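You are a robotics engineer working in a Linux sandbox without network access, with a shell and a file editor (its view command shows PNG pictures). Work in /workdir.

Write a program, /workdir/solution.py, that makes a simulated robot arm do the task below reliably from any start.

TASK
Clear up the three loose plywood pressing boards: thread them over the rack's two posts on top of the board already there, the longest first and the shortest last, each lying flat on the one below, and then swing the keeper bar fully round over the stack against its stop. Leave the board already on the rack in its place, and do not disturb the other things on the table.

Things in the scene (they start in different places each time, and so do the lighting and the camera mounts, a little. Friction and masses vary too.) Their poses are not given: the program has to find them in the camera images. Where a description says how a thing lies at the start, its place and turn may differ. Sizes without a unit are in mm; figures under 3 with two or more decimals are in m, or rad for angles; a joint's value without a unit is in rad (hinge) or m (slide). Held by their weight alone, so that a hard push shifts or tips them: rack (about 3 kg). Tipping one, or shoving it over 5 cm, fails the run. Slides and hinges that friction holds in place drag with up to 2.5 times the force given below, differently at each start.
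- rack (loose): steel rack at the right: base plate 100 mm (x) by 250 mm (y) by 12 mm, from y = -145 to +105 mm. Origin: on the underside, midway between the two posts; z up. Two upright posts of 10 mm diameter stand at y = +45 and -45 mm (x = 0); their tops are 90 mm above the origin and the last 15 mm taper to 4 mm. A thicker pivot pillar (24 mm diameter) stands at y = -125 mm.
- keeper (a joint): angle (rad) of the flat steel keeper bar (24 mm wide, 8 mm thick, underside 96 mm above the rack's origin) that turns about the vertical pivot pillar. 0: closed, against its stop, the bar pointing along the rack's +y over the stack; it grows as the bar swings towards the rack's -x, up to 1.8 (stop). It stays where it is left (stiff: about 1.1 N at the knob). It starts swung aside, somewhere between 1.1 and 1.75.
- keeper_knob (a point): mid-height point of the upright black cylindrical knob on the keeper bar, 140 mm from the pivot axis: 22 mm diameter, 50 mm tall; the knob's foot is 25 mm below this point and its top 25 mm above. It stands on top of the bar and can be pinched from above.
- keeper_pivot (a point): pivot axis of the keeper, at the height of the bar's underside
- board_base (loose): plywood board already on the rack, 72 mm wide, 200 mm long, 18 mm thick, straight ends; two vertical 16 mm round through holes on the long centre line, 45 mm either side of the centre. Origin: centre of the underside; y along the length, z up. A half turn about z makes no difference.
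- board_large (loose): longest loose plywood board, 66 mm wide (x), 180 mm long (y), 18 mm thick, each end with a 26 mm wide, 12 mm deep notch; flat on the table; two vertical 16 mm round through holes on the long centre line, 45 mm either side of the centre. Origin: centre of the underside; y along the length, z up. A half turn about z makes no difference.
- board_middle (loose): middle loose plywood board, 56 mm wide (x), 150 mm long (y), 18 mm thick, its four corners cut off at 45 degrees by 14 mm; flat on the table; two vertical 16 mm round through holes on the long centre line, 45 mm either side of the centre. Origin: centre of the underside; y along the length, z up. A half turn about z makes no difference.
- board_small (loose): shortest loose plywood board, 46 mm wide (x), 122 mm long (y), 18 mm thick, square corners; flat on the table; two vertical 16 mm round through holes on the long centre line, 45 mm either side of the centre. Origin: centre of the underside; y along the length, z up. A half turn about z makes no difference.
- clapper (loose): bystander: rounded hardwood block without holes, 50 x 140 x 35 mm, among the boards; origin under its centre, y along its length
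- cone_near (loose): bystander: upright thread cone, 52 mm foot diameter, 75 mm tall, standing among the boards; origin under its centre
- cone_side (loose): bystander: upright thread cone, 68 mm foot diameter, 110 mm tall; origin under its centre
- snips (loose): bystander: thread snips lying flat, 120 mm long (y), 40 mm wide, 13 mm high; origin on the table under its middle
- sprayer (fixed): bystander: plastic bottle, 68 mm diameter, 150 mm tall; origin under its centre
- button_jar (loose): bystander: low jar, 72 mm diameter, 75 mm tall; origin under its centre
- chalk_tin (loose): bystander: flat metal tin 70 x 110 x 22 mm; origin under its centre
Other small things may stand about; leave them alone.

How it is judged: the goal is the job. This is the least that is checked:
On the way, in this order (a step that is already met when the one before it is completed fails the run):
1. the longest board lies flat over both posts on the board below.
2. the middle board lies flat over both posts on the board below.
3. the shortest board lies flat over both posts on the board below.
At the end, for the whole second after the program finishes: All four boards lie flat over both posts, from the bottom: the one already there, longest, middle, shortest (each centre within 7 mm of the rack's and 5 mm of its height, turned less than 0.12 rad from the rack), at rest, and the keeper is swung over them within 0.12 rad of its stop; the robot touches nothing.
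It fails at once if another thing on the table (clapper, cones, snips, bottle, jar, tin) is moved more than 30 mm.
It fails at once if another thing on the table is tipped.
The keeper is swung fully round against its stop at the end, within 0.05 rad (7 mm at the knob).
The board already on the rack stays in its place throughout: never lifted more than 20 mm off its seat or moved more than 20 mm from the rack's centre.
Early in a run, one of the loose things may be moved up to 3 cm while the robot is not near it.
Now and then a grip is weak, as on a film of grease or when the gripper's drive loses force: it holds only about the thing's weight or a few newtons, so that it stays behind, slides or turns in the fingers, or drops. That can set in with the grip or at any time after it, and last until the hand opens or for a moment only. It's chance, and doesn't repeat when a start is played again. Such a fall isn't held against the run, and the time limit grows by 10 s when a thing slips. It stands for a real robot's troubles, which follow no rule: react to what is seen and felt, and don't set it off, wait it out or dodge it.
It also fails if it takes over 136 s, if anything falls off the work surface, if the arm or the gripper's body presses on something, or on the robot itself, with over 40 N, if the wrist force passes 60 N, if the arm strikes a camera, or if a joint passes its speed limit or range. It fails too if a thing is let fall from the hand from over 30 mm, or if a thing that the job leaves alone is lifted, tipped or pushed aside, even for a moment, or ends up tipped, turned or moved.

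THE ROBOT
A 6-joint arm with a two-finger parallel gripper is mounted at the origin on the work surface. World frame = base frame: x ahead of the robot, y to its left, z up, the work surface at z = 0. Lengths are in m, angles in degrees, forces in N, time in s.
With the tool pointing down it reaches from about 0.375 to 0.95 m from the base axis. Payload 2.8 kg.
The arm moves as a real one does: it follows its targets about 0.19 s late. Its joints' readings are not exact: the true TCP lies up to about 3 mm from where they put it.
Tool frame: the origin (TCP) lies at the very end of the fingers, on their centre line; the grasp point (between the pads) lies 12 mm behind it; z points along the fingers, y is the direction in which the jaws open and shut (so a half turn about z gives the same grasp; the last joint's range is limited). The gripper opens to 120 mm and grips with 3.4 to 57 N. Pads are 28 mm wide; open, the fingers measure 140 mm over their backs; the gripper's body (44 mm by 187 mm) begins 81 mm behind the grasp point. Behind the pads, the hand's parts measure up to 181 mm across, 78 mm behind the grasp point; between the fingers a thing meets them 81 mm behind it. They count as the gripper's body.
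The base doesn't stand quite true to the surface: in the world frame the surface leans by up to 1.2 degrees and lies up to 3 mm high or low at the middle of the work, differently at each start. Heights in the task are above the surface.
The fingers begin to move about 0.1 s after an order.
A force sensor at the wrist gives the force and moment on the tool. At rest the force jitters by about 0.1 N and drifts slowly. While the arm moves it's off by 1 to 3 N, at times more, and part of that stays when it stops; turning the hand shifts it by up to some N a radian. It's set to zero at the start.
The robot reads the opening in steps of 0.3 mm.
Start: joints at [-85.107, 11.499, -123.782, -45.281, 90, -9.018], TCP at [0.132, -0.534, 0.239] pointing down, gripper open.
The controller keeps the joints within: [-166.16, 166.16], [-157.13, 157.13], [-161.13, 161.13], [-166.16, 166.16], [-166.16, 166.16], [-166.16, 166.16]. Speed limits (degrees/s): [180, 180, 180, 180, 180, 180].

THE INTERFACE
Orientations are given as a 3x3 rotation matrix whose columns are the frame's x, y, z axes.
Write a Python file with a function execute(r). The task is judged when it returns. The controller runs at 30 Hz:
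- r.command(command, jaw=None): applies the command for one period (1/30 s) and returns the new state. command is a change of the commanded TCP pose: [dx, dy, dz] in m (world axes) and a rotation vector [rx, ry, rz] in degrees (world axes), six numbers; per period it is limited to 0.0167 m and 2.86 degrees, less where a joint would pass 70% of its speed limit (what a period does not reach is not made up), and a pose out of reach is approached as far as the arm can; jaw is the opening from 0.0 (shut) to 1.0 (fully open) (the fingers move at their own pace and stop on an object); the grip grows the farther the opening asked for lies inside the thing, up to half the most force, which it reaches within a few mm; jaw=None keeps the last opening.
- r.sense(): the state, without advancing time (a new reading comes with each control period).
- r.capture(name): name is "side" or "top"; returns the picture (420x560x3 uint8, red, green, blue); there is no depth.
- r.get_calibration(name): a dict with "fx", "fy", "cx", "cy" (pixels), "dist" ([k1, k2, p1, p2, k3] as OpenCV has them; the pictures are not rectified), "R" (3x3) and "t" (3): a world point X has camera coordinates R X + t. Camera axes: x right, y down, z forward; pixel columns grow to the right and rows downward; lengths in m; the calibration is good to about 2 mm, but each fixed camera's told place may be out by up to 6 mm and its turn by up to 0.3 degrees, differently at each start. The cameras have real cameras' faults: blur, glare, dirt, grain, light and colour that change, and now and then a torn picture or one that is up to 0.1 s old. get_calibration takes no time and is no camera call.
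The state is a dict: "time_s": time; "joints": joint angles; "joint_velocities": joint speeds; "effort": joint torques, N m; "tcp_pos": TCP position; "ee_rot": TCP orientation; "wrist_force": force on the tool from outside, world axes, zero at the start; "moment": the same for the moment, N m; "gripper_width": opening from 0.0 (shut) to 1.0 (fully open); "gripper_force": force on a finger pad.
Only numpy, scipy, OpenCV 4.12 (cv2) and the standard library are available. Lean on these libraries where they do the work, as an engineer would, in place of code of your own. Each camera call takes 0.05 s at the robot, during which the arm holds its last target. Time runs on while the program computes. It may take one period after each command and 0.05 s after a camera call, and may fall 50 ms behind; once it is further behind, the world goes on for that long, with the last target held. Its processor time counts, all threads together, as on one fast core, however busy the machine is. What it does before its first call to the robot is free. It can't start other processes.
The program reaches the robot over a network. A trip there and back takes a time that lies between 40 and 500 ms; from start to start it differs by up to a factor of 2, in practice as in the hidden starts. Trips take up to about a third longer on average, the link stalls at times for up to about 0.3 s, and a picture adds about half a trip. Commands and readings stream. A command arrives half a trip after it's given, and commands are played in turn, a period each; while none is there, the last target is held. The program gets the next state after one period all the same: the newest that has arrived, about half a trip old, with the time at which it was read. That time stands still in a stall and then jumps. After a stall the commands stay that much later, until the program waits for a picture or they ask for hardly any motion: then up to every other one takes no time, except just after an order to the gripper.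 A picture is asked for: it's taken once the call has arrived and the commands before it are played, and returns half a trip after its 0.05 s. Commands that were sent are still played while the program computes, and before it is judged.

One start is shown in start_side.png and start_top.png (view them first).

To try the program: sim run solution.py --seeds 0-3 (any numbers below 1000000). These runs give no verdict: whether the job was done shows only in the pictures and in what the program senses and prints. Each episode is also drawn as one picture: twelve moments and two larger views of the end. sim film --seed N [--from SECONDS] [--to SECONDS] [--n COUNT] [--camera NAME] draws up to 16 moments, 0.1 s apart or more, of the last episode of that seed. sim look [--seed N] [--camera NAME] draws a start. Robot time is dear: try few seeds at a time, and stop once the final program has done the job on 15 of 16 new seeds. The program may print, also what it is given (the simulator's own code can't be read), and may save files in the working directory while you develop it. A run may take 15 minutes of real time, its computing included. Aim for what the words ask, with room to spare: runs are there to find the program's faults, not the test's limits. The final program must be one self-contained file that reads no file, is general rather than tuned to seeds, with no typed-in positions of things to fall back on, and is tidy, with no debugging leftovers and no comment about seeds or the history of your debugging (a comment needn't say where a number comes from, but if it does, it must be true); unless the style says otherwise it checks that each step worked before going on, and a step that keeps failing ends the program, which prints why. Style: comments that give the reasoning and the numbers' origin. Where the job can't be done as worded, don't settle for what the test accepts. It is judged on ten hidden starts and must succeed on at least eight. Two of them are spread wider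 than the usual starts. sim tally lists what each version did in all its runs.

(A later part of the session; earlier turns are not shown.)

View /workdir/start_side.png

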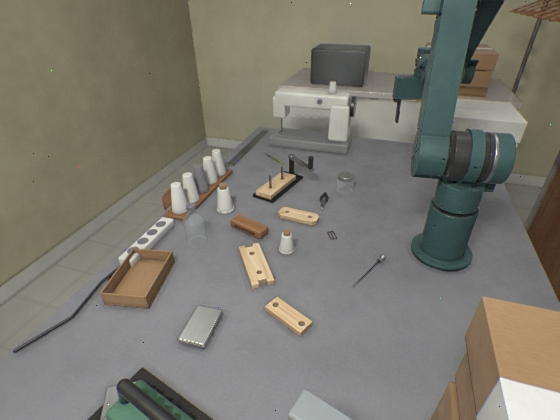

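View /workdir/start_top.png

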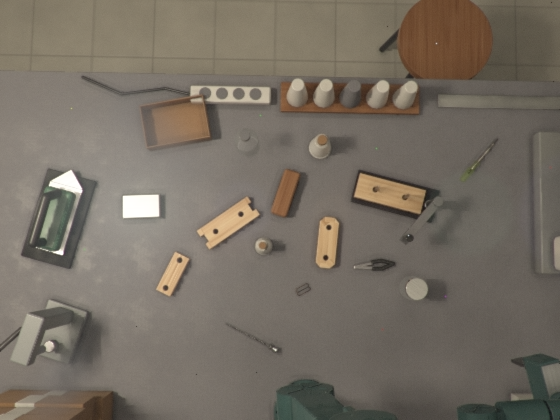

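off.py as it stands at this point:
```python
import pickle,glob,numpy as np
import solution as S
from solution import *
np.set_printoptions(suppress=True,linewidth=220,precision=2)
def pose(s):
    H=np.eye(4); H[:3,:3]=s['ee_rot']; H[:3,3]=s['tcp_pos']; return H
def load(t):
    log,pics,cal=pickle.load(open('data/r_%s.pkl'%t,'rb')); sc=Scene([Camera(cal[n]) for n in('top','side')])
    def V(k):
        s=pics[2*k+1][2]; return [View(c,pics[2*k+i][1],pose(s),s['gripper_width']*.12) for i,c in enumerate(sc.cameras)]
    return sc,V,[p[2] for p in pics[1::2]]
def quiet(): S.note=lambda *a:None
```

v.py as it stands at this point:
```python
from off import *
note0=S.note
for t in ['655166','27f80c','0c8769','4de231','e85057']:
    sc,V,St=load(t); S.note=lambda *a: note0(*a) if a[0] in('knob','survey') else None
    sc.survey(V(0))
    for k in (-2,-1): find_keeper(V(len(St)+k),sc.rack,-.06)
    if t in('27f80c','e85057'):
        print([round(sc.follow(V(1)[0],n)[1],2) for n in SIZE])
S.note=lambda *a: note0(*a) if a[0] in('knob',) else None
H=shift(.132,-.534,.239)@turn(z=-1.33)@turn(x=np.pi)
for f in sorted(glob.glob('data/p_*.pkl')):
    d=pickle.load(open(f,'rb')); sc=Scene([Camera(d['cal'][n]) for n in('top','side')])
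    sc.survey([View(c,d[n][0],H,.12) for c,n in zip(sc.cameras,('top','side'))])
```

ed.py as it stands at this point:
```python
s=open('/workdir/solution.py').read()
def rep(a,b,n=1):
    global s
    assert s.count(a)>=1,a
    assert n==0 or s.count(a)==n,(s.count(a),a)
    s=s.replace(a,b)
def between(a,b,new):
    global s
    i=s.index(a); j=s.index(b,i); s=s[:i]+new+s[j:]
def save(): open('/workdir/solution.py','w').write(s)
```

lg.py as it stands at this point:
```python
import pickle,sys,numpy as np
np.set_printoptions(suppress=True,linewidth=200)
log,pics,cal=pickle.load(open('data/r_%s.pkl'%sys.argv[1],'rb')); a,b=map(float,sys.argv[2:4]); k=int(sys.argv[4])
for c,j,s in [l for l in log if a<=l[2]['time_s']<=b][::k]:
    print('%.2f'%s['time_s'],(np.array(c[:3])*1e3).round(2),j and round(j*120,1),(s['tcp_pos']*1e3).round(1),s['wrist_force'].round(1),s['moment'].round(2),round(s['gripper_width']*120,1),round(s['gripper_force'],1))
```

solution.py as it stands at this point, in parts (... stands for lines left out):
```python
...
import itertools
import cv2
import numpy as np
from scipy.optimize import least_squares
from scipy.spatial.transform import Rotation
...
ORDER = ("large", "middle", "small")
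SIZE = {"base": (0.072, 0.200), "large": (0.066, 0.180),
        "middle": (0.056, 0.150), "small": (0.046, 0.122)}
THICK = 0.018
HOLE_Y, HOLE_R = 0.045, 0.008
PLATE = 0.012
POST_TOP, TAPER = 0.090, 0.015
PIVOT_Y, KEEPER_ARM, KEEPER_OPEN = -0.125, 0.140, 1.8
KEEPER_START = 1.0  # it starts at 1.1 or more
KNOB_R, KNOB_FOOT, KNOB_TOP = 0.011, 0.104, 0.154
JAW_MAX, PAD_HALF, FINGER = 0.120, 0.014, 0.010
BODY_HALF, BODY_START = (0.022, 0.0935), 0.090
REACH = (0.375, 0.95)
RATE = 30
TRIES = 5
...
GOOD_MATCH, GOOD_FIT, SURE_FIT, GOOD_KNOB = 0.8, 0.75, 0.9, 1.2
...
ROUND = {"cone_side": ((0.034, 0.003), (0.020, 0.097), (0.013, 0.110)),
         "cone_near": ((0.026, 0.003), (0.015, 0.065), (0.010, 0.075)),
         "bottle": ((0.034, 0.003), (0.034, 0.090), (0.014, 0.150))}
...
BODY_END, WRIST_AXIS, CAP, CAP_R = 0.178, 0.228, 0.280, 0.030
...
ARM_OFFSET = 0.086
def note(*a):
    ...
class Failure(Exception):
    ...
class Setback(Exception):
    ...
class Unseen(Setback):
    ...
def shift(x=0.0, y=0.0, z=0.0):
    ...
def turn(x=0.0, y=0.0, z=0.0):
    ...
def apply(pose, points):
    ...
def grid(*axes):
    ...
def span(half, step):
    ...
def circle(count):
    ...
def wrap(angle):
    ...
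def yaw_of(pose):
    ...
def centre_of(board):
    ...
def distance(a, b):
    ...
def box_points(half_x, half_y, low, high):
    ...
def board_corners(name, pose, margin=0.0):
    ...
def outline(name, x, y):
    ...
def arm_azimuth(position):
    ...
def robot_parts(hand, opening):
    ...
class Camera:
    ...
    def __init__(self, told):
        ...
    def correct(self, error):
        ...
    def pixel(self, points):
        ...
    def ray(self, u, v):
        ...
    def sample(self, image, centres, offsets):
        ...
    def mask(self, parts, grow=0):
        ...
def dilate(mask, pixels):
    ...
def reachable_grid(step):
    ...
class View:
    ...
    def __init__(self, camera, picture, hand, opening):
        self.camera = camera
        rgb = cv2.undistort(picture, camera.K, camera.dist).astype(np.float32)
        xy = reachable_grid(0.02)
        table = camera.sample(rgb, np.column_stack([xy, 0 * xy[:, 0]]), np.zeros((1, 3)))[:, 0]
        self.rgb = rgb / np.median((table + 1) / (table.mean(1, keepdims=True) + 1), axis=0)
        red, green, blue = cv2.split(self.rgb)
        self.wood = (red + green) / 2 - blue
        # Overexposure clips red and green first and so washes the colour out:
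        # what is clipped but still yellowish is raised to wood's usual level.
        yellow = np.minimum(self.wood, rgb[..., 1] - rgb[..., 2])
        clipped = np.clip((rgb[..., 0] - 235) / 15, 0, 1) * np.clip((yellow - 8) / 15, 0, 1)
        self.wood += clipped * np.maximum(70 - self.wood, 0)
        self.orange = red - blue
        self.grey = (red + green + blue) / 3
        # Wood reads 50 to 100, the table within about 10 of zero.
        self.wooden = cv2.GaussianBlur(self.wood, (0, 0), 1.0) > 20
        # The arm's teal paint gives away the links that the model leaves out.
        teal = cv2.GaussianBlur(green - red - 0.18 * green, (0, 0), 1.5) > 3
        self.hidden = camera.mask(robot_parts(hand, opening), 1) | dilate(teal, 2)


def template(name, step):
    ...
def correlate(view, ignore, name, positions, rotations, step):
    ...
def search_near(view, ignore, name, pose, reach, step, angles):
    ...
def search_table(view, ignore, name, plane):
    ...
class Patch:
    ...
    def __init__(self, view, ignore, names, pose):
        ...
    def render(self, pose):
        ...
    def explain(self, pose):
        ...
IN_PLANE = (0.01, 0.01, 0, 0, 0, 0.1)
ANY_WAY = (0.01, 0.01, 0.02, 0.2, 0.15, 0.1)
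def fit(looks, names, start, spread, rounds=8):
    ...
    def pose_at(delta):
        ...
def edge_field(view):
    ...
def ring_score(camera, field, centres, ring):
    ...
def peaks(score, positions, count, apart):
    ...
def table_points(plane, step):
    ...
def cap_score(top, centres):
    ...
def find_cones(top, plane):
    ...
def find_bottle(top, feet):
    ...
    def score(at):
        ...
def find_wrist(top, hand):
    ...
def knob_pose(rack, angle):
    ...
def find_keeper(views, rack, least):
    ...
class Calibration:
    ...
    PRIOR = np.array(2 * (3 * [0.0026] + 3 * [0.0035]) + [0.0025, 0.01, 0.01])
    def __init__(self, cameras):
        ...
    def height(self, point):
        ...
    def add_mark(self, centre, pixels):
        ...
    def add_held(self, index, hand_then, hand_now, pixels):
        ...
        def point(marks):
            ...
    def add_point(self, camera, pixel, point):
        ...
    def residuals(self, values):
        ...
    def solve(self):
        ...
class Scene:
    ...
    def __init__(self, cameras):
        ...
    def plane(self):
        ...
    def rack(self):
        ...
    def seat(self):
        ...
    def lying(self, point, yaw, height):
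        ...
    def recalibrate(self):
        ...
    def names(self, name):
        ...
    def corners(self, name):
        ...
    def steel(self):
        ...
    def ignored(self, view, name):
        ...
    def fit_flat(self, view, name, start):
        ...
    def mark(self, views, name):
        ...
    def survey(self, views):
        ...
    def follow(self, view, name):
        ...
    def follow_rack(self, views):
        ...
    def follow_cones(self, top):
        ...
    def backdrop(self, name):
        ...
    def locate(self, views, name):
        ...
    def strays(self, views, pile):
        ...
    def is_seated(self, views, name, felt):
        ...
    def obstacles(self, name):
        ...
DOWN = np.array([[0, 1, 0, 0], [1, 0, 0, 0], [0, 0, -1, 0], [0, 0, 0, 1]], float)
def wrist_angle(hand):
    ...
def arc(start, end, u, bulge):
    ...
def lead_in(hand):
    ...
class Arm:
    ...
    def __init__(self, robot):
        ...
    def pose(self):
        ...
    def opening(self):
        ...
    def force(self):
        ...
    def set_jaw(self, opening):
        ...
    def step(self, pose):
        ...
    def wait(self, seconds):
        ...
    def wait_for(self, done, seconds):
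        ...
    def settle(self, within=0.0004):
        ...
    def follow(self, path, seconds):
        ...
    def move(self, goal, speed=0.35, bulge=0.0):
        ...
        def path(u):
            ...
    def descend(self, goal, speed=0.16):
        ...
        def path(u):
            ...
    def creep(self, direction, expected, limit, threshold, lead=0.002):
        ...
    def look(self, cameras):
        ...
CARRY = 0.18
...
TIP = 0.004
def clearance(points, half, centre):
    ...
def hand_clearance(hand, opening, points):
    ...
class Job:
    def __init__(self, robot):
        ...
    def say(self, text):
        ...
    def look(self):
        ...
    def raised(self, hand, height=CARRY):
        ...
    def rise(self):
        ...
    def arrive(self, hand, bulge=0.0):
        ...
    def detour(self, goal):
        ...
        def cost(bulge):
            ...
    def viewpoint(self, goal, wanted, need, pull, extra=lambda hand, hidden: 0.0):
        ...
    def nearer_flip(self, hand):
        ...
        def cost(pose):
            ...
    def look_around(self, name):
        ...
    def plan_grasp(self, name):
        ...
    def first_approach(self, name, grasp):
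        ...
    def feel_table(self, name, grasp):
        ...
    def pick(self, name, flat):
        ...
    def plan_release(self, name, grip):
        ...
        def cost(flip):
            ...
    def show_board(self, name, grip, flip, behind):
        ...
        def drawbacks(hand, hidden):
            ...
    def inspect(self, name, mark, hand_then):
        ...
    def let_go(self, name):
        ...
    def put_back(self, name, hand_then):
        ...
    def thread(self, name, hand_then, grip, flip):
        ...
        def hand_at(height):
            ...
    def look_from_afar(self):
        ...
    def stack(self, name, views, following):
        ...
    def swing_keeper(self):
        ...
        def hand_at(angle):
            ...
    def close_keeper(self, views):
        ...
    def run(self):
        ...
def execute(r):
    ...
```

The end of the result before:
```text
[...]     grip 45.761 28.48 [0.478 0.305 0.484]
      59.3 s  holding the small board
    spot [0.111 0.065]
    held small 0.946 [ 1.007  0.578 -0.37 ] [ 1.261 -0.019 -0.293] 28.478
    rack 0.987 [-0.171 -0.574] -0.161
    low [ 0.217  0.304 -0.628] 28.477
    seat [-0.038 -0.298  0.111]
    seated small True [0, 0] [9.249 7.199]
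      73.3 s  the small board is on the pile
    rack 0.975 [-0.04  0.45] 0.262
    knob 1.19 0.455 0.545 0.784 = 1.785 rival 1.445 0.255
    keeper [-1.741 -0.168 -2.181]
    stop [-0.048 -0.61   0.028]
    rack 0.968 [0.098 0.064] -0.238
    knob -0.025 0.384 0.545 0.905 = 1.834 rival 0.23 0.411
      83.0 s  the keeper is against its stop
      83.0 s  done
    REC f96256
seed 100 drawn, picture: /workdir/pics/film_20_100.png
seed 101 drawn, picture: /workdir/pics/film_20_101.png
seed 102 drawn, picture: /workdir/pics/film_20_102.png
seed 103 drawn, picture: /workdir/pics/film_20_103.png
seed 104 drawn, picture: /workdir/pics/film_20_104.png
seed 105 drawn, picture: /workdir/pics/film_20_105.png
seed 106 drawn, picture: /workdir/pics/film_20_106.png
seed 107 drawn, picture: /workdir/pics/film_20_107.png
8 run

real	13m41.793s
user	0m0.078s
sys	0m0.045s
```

```bash
cd /workdir; cat > v.py <<'E'
from off import *
quiet(); R=[]
for t,ks in(('2bdbd9',(0,3,5,7)),('b5f5cf',(0,3,5,7)),('e815c4',(0,3,5,7))):
    sc,V,St=load(t); A=[];B=[]
    for k in ks:
        v=V(k)[1]; u=sc.side.pixel(St[k]['tcp_pos'] if k else (.55,.08,0)); u=(float(u[0]),float(u[1]))
        A.append(cv2.getRectSubPix(np.clip(v.rgb[...,::-1],0,255).astype(np.uint8),(120,64),u))
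        w=cv2.cvtColor(np.clip(v.wood*1.8+50,0,255).astype(np.uint8),8); w[v.hidden,0]=160
        B.append(cv2.getRectSubPix(w,(120,64),u))
    R+=[np.hstack(A),np.hstack(B)]
cv2.imwrite('t.png',cv2.resize(np.vstack(R),None,fx=4,fy=4,interpolation=0))
E
python3 v.py
```

View /workdir/t.png

View /workdir/pics/film_20_102.png

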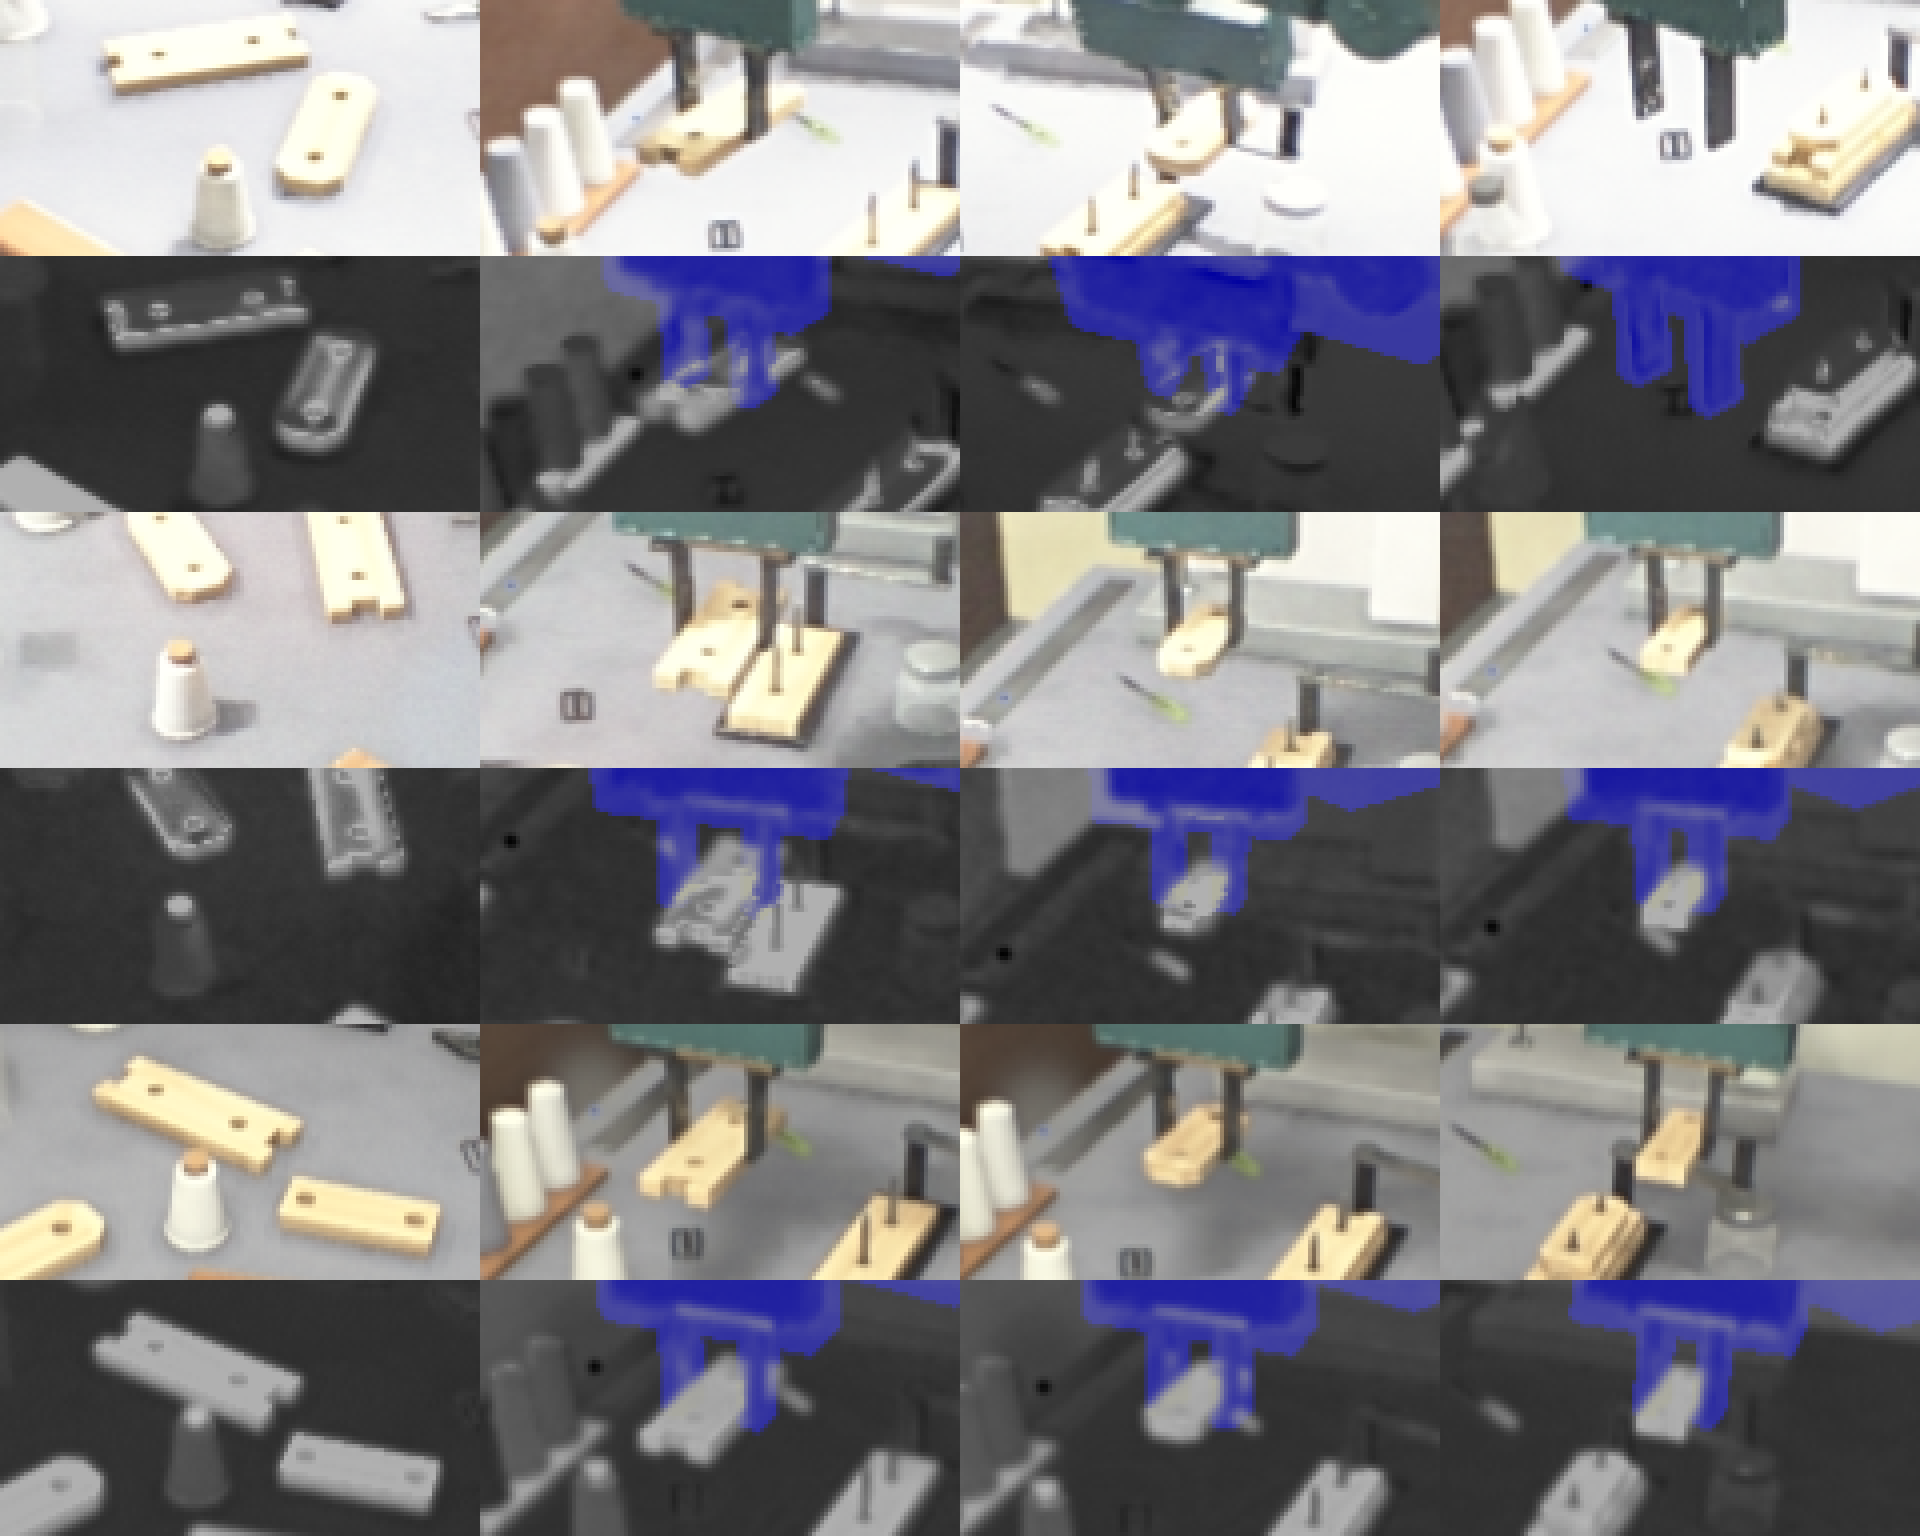

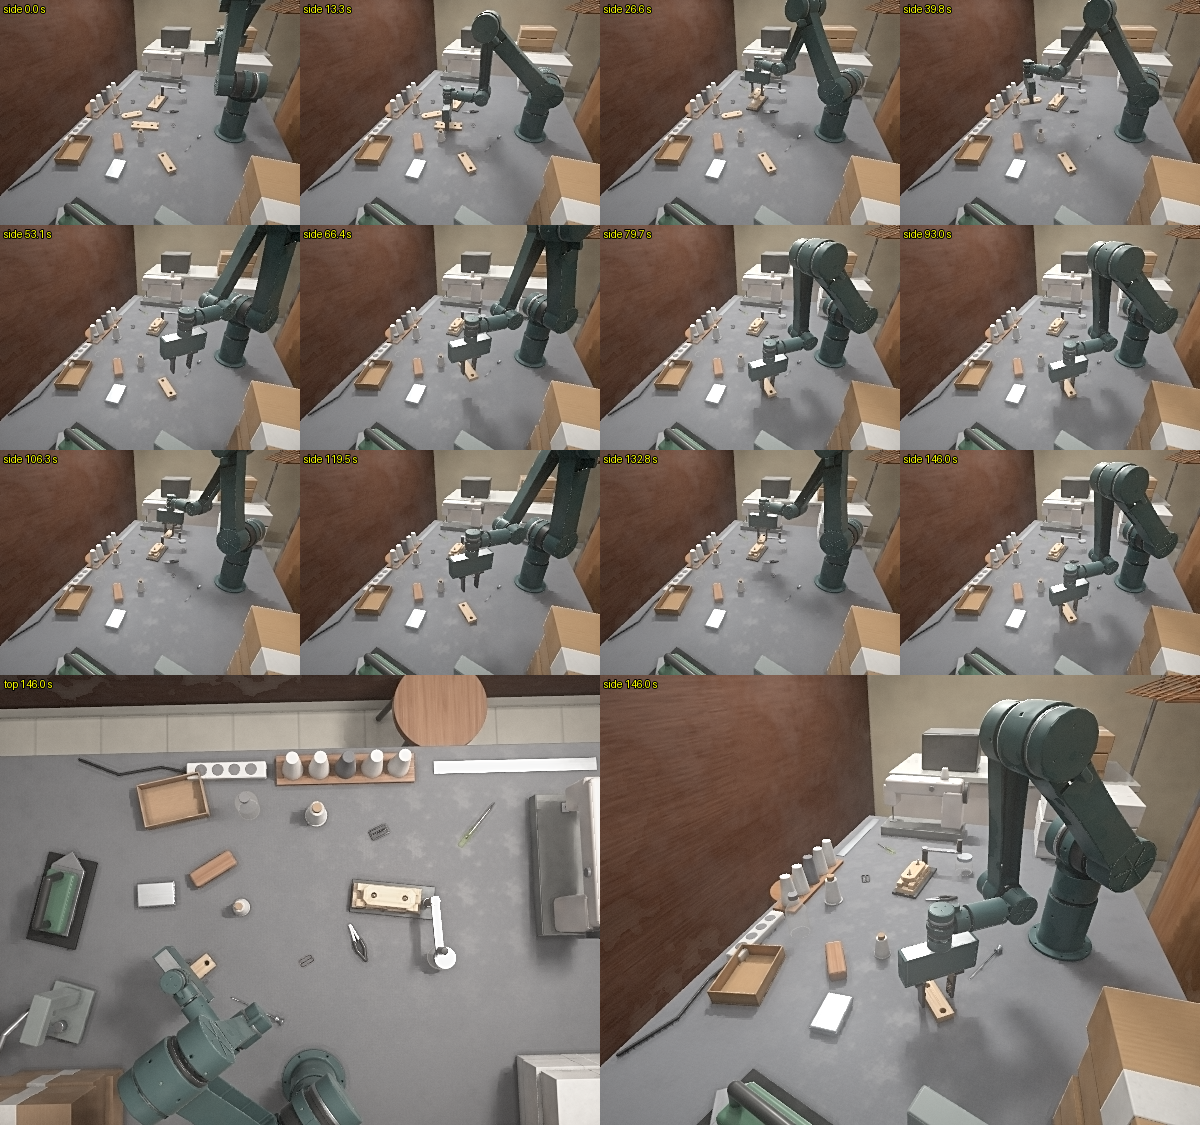

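```bash
cd /workdir; cp solution.py sol_v1.py; cat > e.py <<'E'
from ed import *
between("        self.rgb = rgb / np.median","        # Wood reads",'''        # Clipped pixels say nothing about the table's tint; the darker half has fewest.
        table = table[table.max(1) <= max(np.percentile(table.max(1), 25), 240)]
        tint = np.median((table + 1) / (table.mean(1, keepdims=True) + 1), axis=0)
        self.rgb = rgb / tint
        red, green, blue = cv2.split(self.rgb)
        self.orange = red - blue
        self.grey = (red + green + blue) / 3

        def warmth(red_share, green_share):
            """Mean of red and green that a colour with this much blue shows, once clipped."""
            return (np.minimum(red_share * blue, 255 / tint[0])
                    + np.minimum(green_share * blue, 255 / tint[1])) / 2

        # Overexposure clips red and green first and so washes the colour out. What
        # is left is scaled back up; wood has 1.75 red and 1.47 green to one of blue.
        neutral = warmth(1, 1)
        left = np.where(blue > 130, warmth(1.75, 1.47) - neutral, USUAL_WOOD)
        gain = USUAL_WOOD / np.clip(left, 15, USUAL_WOOD)
        wood = ((red + green) / 2 - neutral) * np.clip((254 - rgb[..., 2]) / 6, 0, 1)
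        self.wood = np.clip(wood * gain, np.minimum(wood, 0), np.maximum(wood, USUAL_WOOD))
''')
rep("TRIES = 5\n","TRIES = 5\nUSUAL_WOOD = 70  # yellow minus blue on well exposed plywood, of 255\n")
save()
E
python3 e.py; cat > v3.py <<'E'
from off import *
import sol_v1
quiet(); sol_v1.note=S.note
for t in ['2bdbd9','b5f5cf','27f80c','e85057','e815c4','bb9fc6']:
    log,pics,cal=pickle.load(open('data/r_%s.pkl'%t,'rb'))
    for M in (sol_v1,S):
        sc=M.Scene([M.Camera(cal[n]) for n in('top','side')])
        V=lambda k:[M.View(c,pics[2*k+i][1],pose(pics[2*k+1][2]),.12) for i,c in enumerate(sc.cameras)]
        sc.survey(V(0)); out=[]
        for k in (0,1):
            for v in V(k):
                F=[sc.fit_flat(v,n,sc.boards[n]) for n in SIZE]; out+=[np.array([f[1] for f in F]),np.array([distance(f[0],sc.boards[n])*1e3 for f,n in zip(F,SIZE)]).round(1)]
        print(t,M.__name__[:5],*out,sc.calibration.values[13:15]*1e3)
    if t=='2bdbd9':
        u=sc.side.pixel(centre_of(sc.boards['large'])).astype(int); print(pics[1][1][u[1]-9:u[1]+8:2,u[0]].tolist())
E
OMP_NUM_THREADS=1 python3 v3.py; python3 v.py
```

View /workdir/t.png

```text
2bdbd9 sol_v [0.99 1.   1.   1.  ] [0.1 0.  0.  0. ] [0.   0.84 0.87 0.  ] [5.5 0.5 0.8 3. ] [0.99 1.   1.   1.  ] [0.  0.1 0.2 0.2] [0.   0.   0.99 0.88] [ 5.8  0.7 17.8  2.3] [0.88 1.31]
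2bdbd9 solut [0.99 1.   1.   1.  ] [0.1 0.  0.  0. ] [0.82 0.89 0.94 0.8 ] [1.  1.6 2.3 2.3] [0.99 1.   1.   1.  ] [0.  0.1 0.2 0.2] [0.   0.71 0.94 0.92] [ 2.1 10.1 15.6  5.1] [-3.58  2.51]
[[238, 238, 244], [241, 241, 243], [255, 255, 251], [255, 255, 250], [255, 255, 249], [255, 255, 249], [255, 255, 248], [226, 208, 179], [150, 128, 106]]
b5f5cf sol_v [0.99 0.99 0.98 0.99] [0.1 0.  0.  0. ] [0.97 0.89 0.85 0.95] [2.  1.9 2.3 7. ] [0.99 0.99 0.98 0.97] [ 0.1  0.   0.  14.9] [0.97 0.88 0.82 0.9 ] [ 2.2  2.1  2.3 17.3] [ 5.37 12.24]
b5f5cf solut [0.99 0.99 0.99 1.  ] [0.1 0.  0.  0. ] [0.98 0.97 0.97 0.97] [3.4 2.2 1.8 6.7] [0.99 0.99 0.99 0.99] [ 0.1  0.   0.  16. ] [0.98 0.97 0.96 0.78] [3.5 2.1 1.6 8.9] [-7.27 -0.18]
27f80c sol_v [0.98 0.97 0.94 0.99] [0.2 0.  0.  0. ] [0.99 0.99 0.98 0.98] [1.3 1.3 0.4 0.3] [0.94 0.7  0.97 0.99] [ 0.9 17.8  0.6  0.3] [0.97 0.98 0.98 0.99] [ 1.1 20.3  0.6  0.1] [-4.83 -0.68]
27f80c solut [0.99 0.97 0.97 1.  ] [0.1 0.  0.  0. ] [0.99 0.99 0.98 0.98] [1.  2.  0.1 0.1] [0.99 0.95 0.97 1.  ] [ 0.3 21.   0.1  0.2] [0.98 0.98 0.98 0.99] [ 1.  20.9  0.5  1.1] [-3.31  0.22]
e85057 sol_v [0.99 0.99 0.99 0.98] [0.1 0.  0.  0. ] [0.99 0.99 0.98 0.98] [0.6 0.8 0.2 0.3] [0.99 1.   0.99 0.98] [ 0.2  0.2  0.1 15.9] [0.98 0.99 0.98 0.97] [ 1.   1.1  0.3 16.1] [  4.46 -11.01]
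e85057 solut [0.99 0.99 0.99 0.99] [0.1 0.  0.  0. ] [0.99 0.99 0.98 0.97] [1.  0.9 0.1 0.2] [0.99 1.   0.99 0.99] [ 0.3  0.2  0.1 16.1] [0.98 0.99 0.98 0.96] [ 1.2  1.2  0.4 16.5] [ 6.3  -9.75]
e815c4 sol_v [1. 1. 1. 1.] [0.1 0.  0.1 0. ] [0.99 0.99 0.99 0.99] [1.7 1.  0.4 0.7] [1. 1. 1. 1.] [0.1 0.  0.1 0.1] [0.99 0.99 0.99 0.99] [1.7 1.2 0.4 0.6] [ 5.74 -9.63]
e815c4 solut [1. 1. 1. 1.] [0.1 0.  0.1 0. ] [0.99 0.99 0.99 0.99] [1.9 1.8 0.4 0.7] [1. 1. 1. 1.] [0.1 0.  0.1 0.1] [0.99 0.99 0.99 0.99] [1.9 1.9 0.4 0.5] [  6.44 -10.1 ]
bb9fc6 sol_v [0.99 1.   1.   1.  ] [0.  0.1 0.  0. ] [0.99 0.86 0.99 0.99] [1.  0.7 0.2 1.4] [0.99 0.   1.   1.  ] [ 0.1 14.5  0.1  0. ] [0.99 0.   0.99 0.99] [ 0.7 10.3  0.5  1.5] [-11.99 -14.88]
bb9fc6 solut [0.99 1.   1.   1.  ] [0.  0.1 0.  0. ] [0.99 0.86 0.99 0.99] [1.  0.7 0.2 1.4] [0.99 0.   1.   1.  ] [ 0.1 13.5  0.1  0. ] [0.99 0.   0.99 0.99] [ 0.7 10.3  0.5  1.5] [-11.99 -14.88]
```

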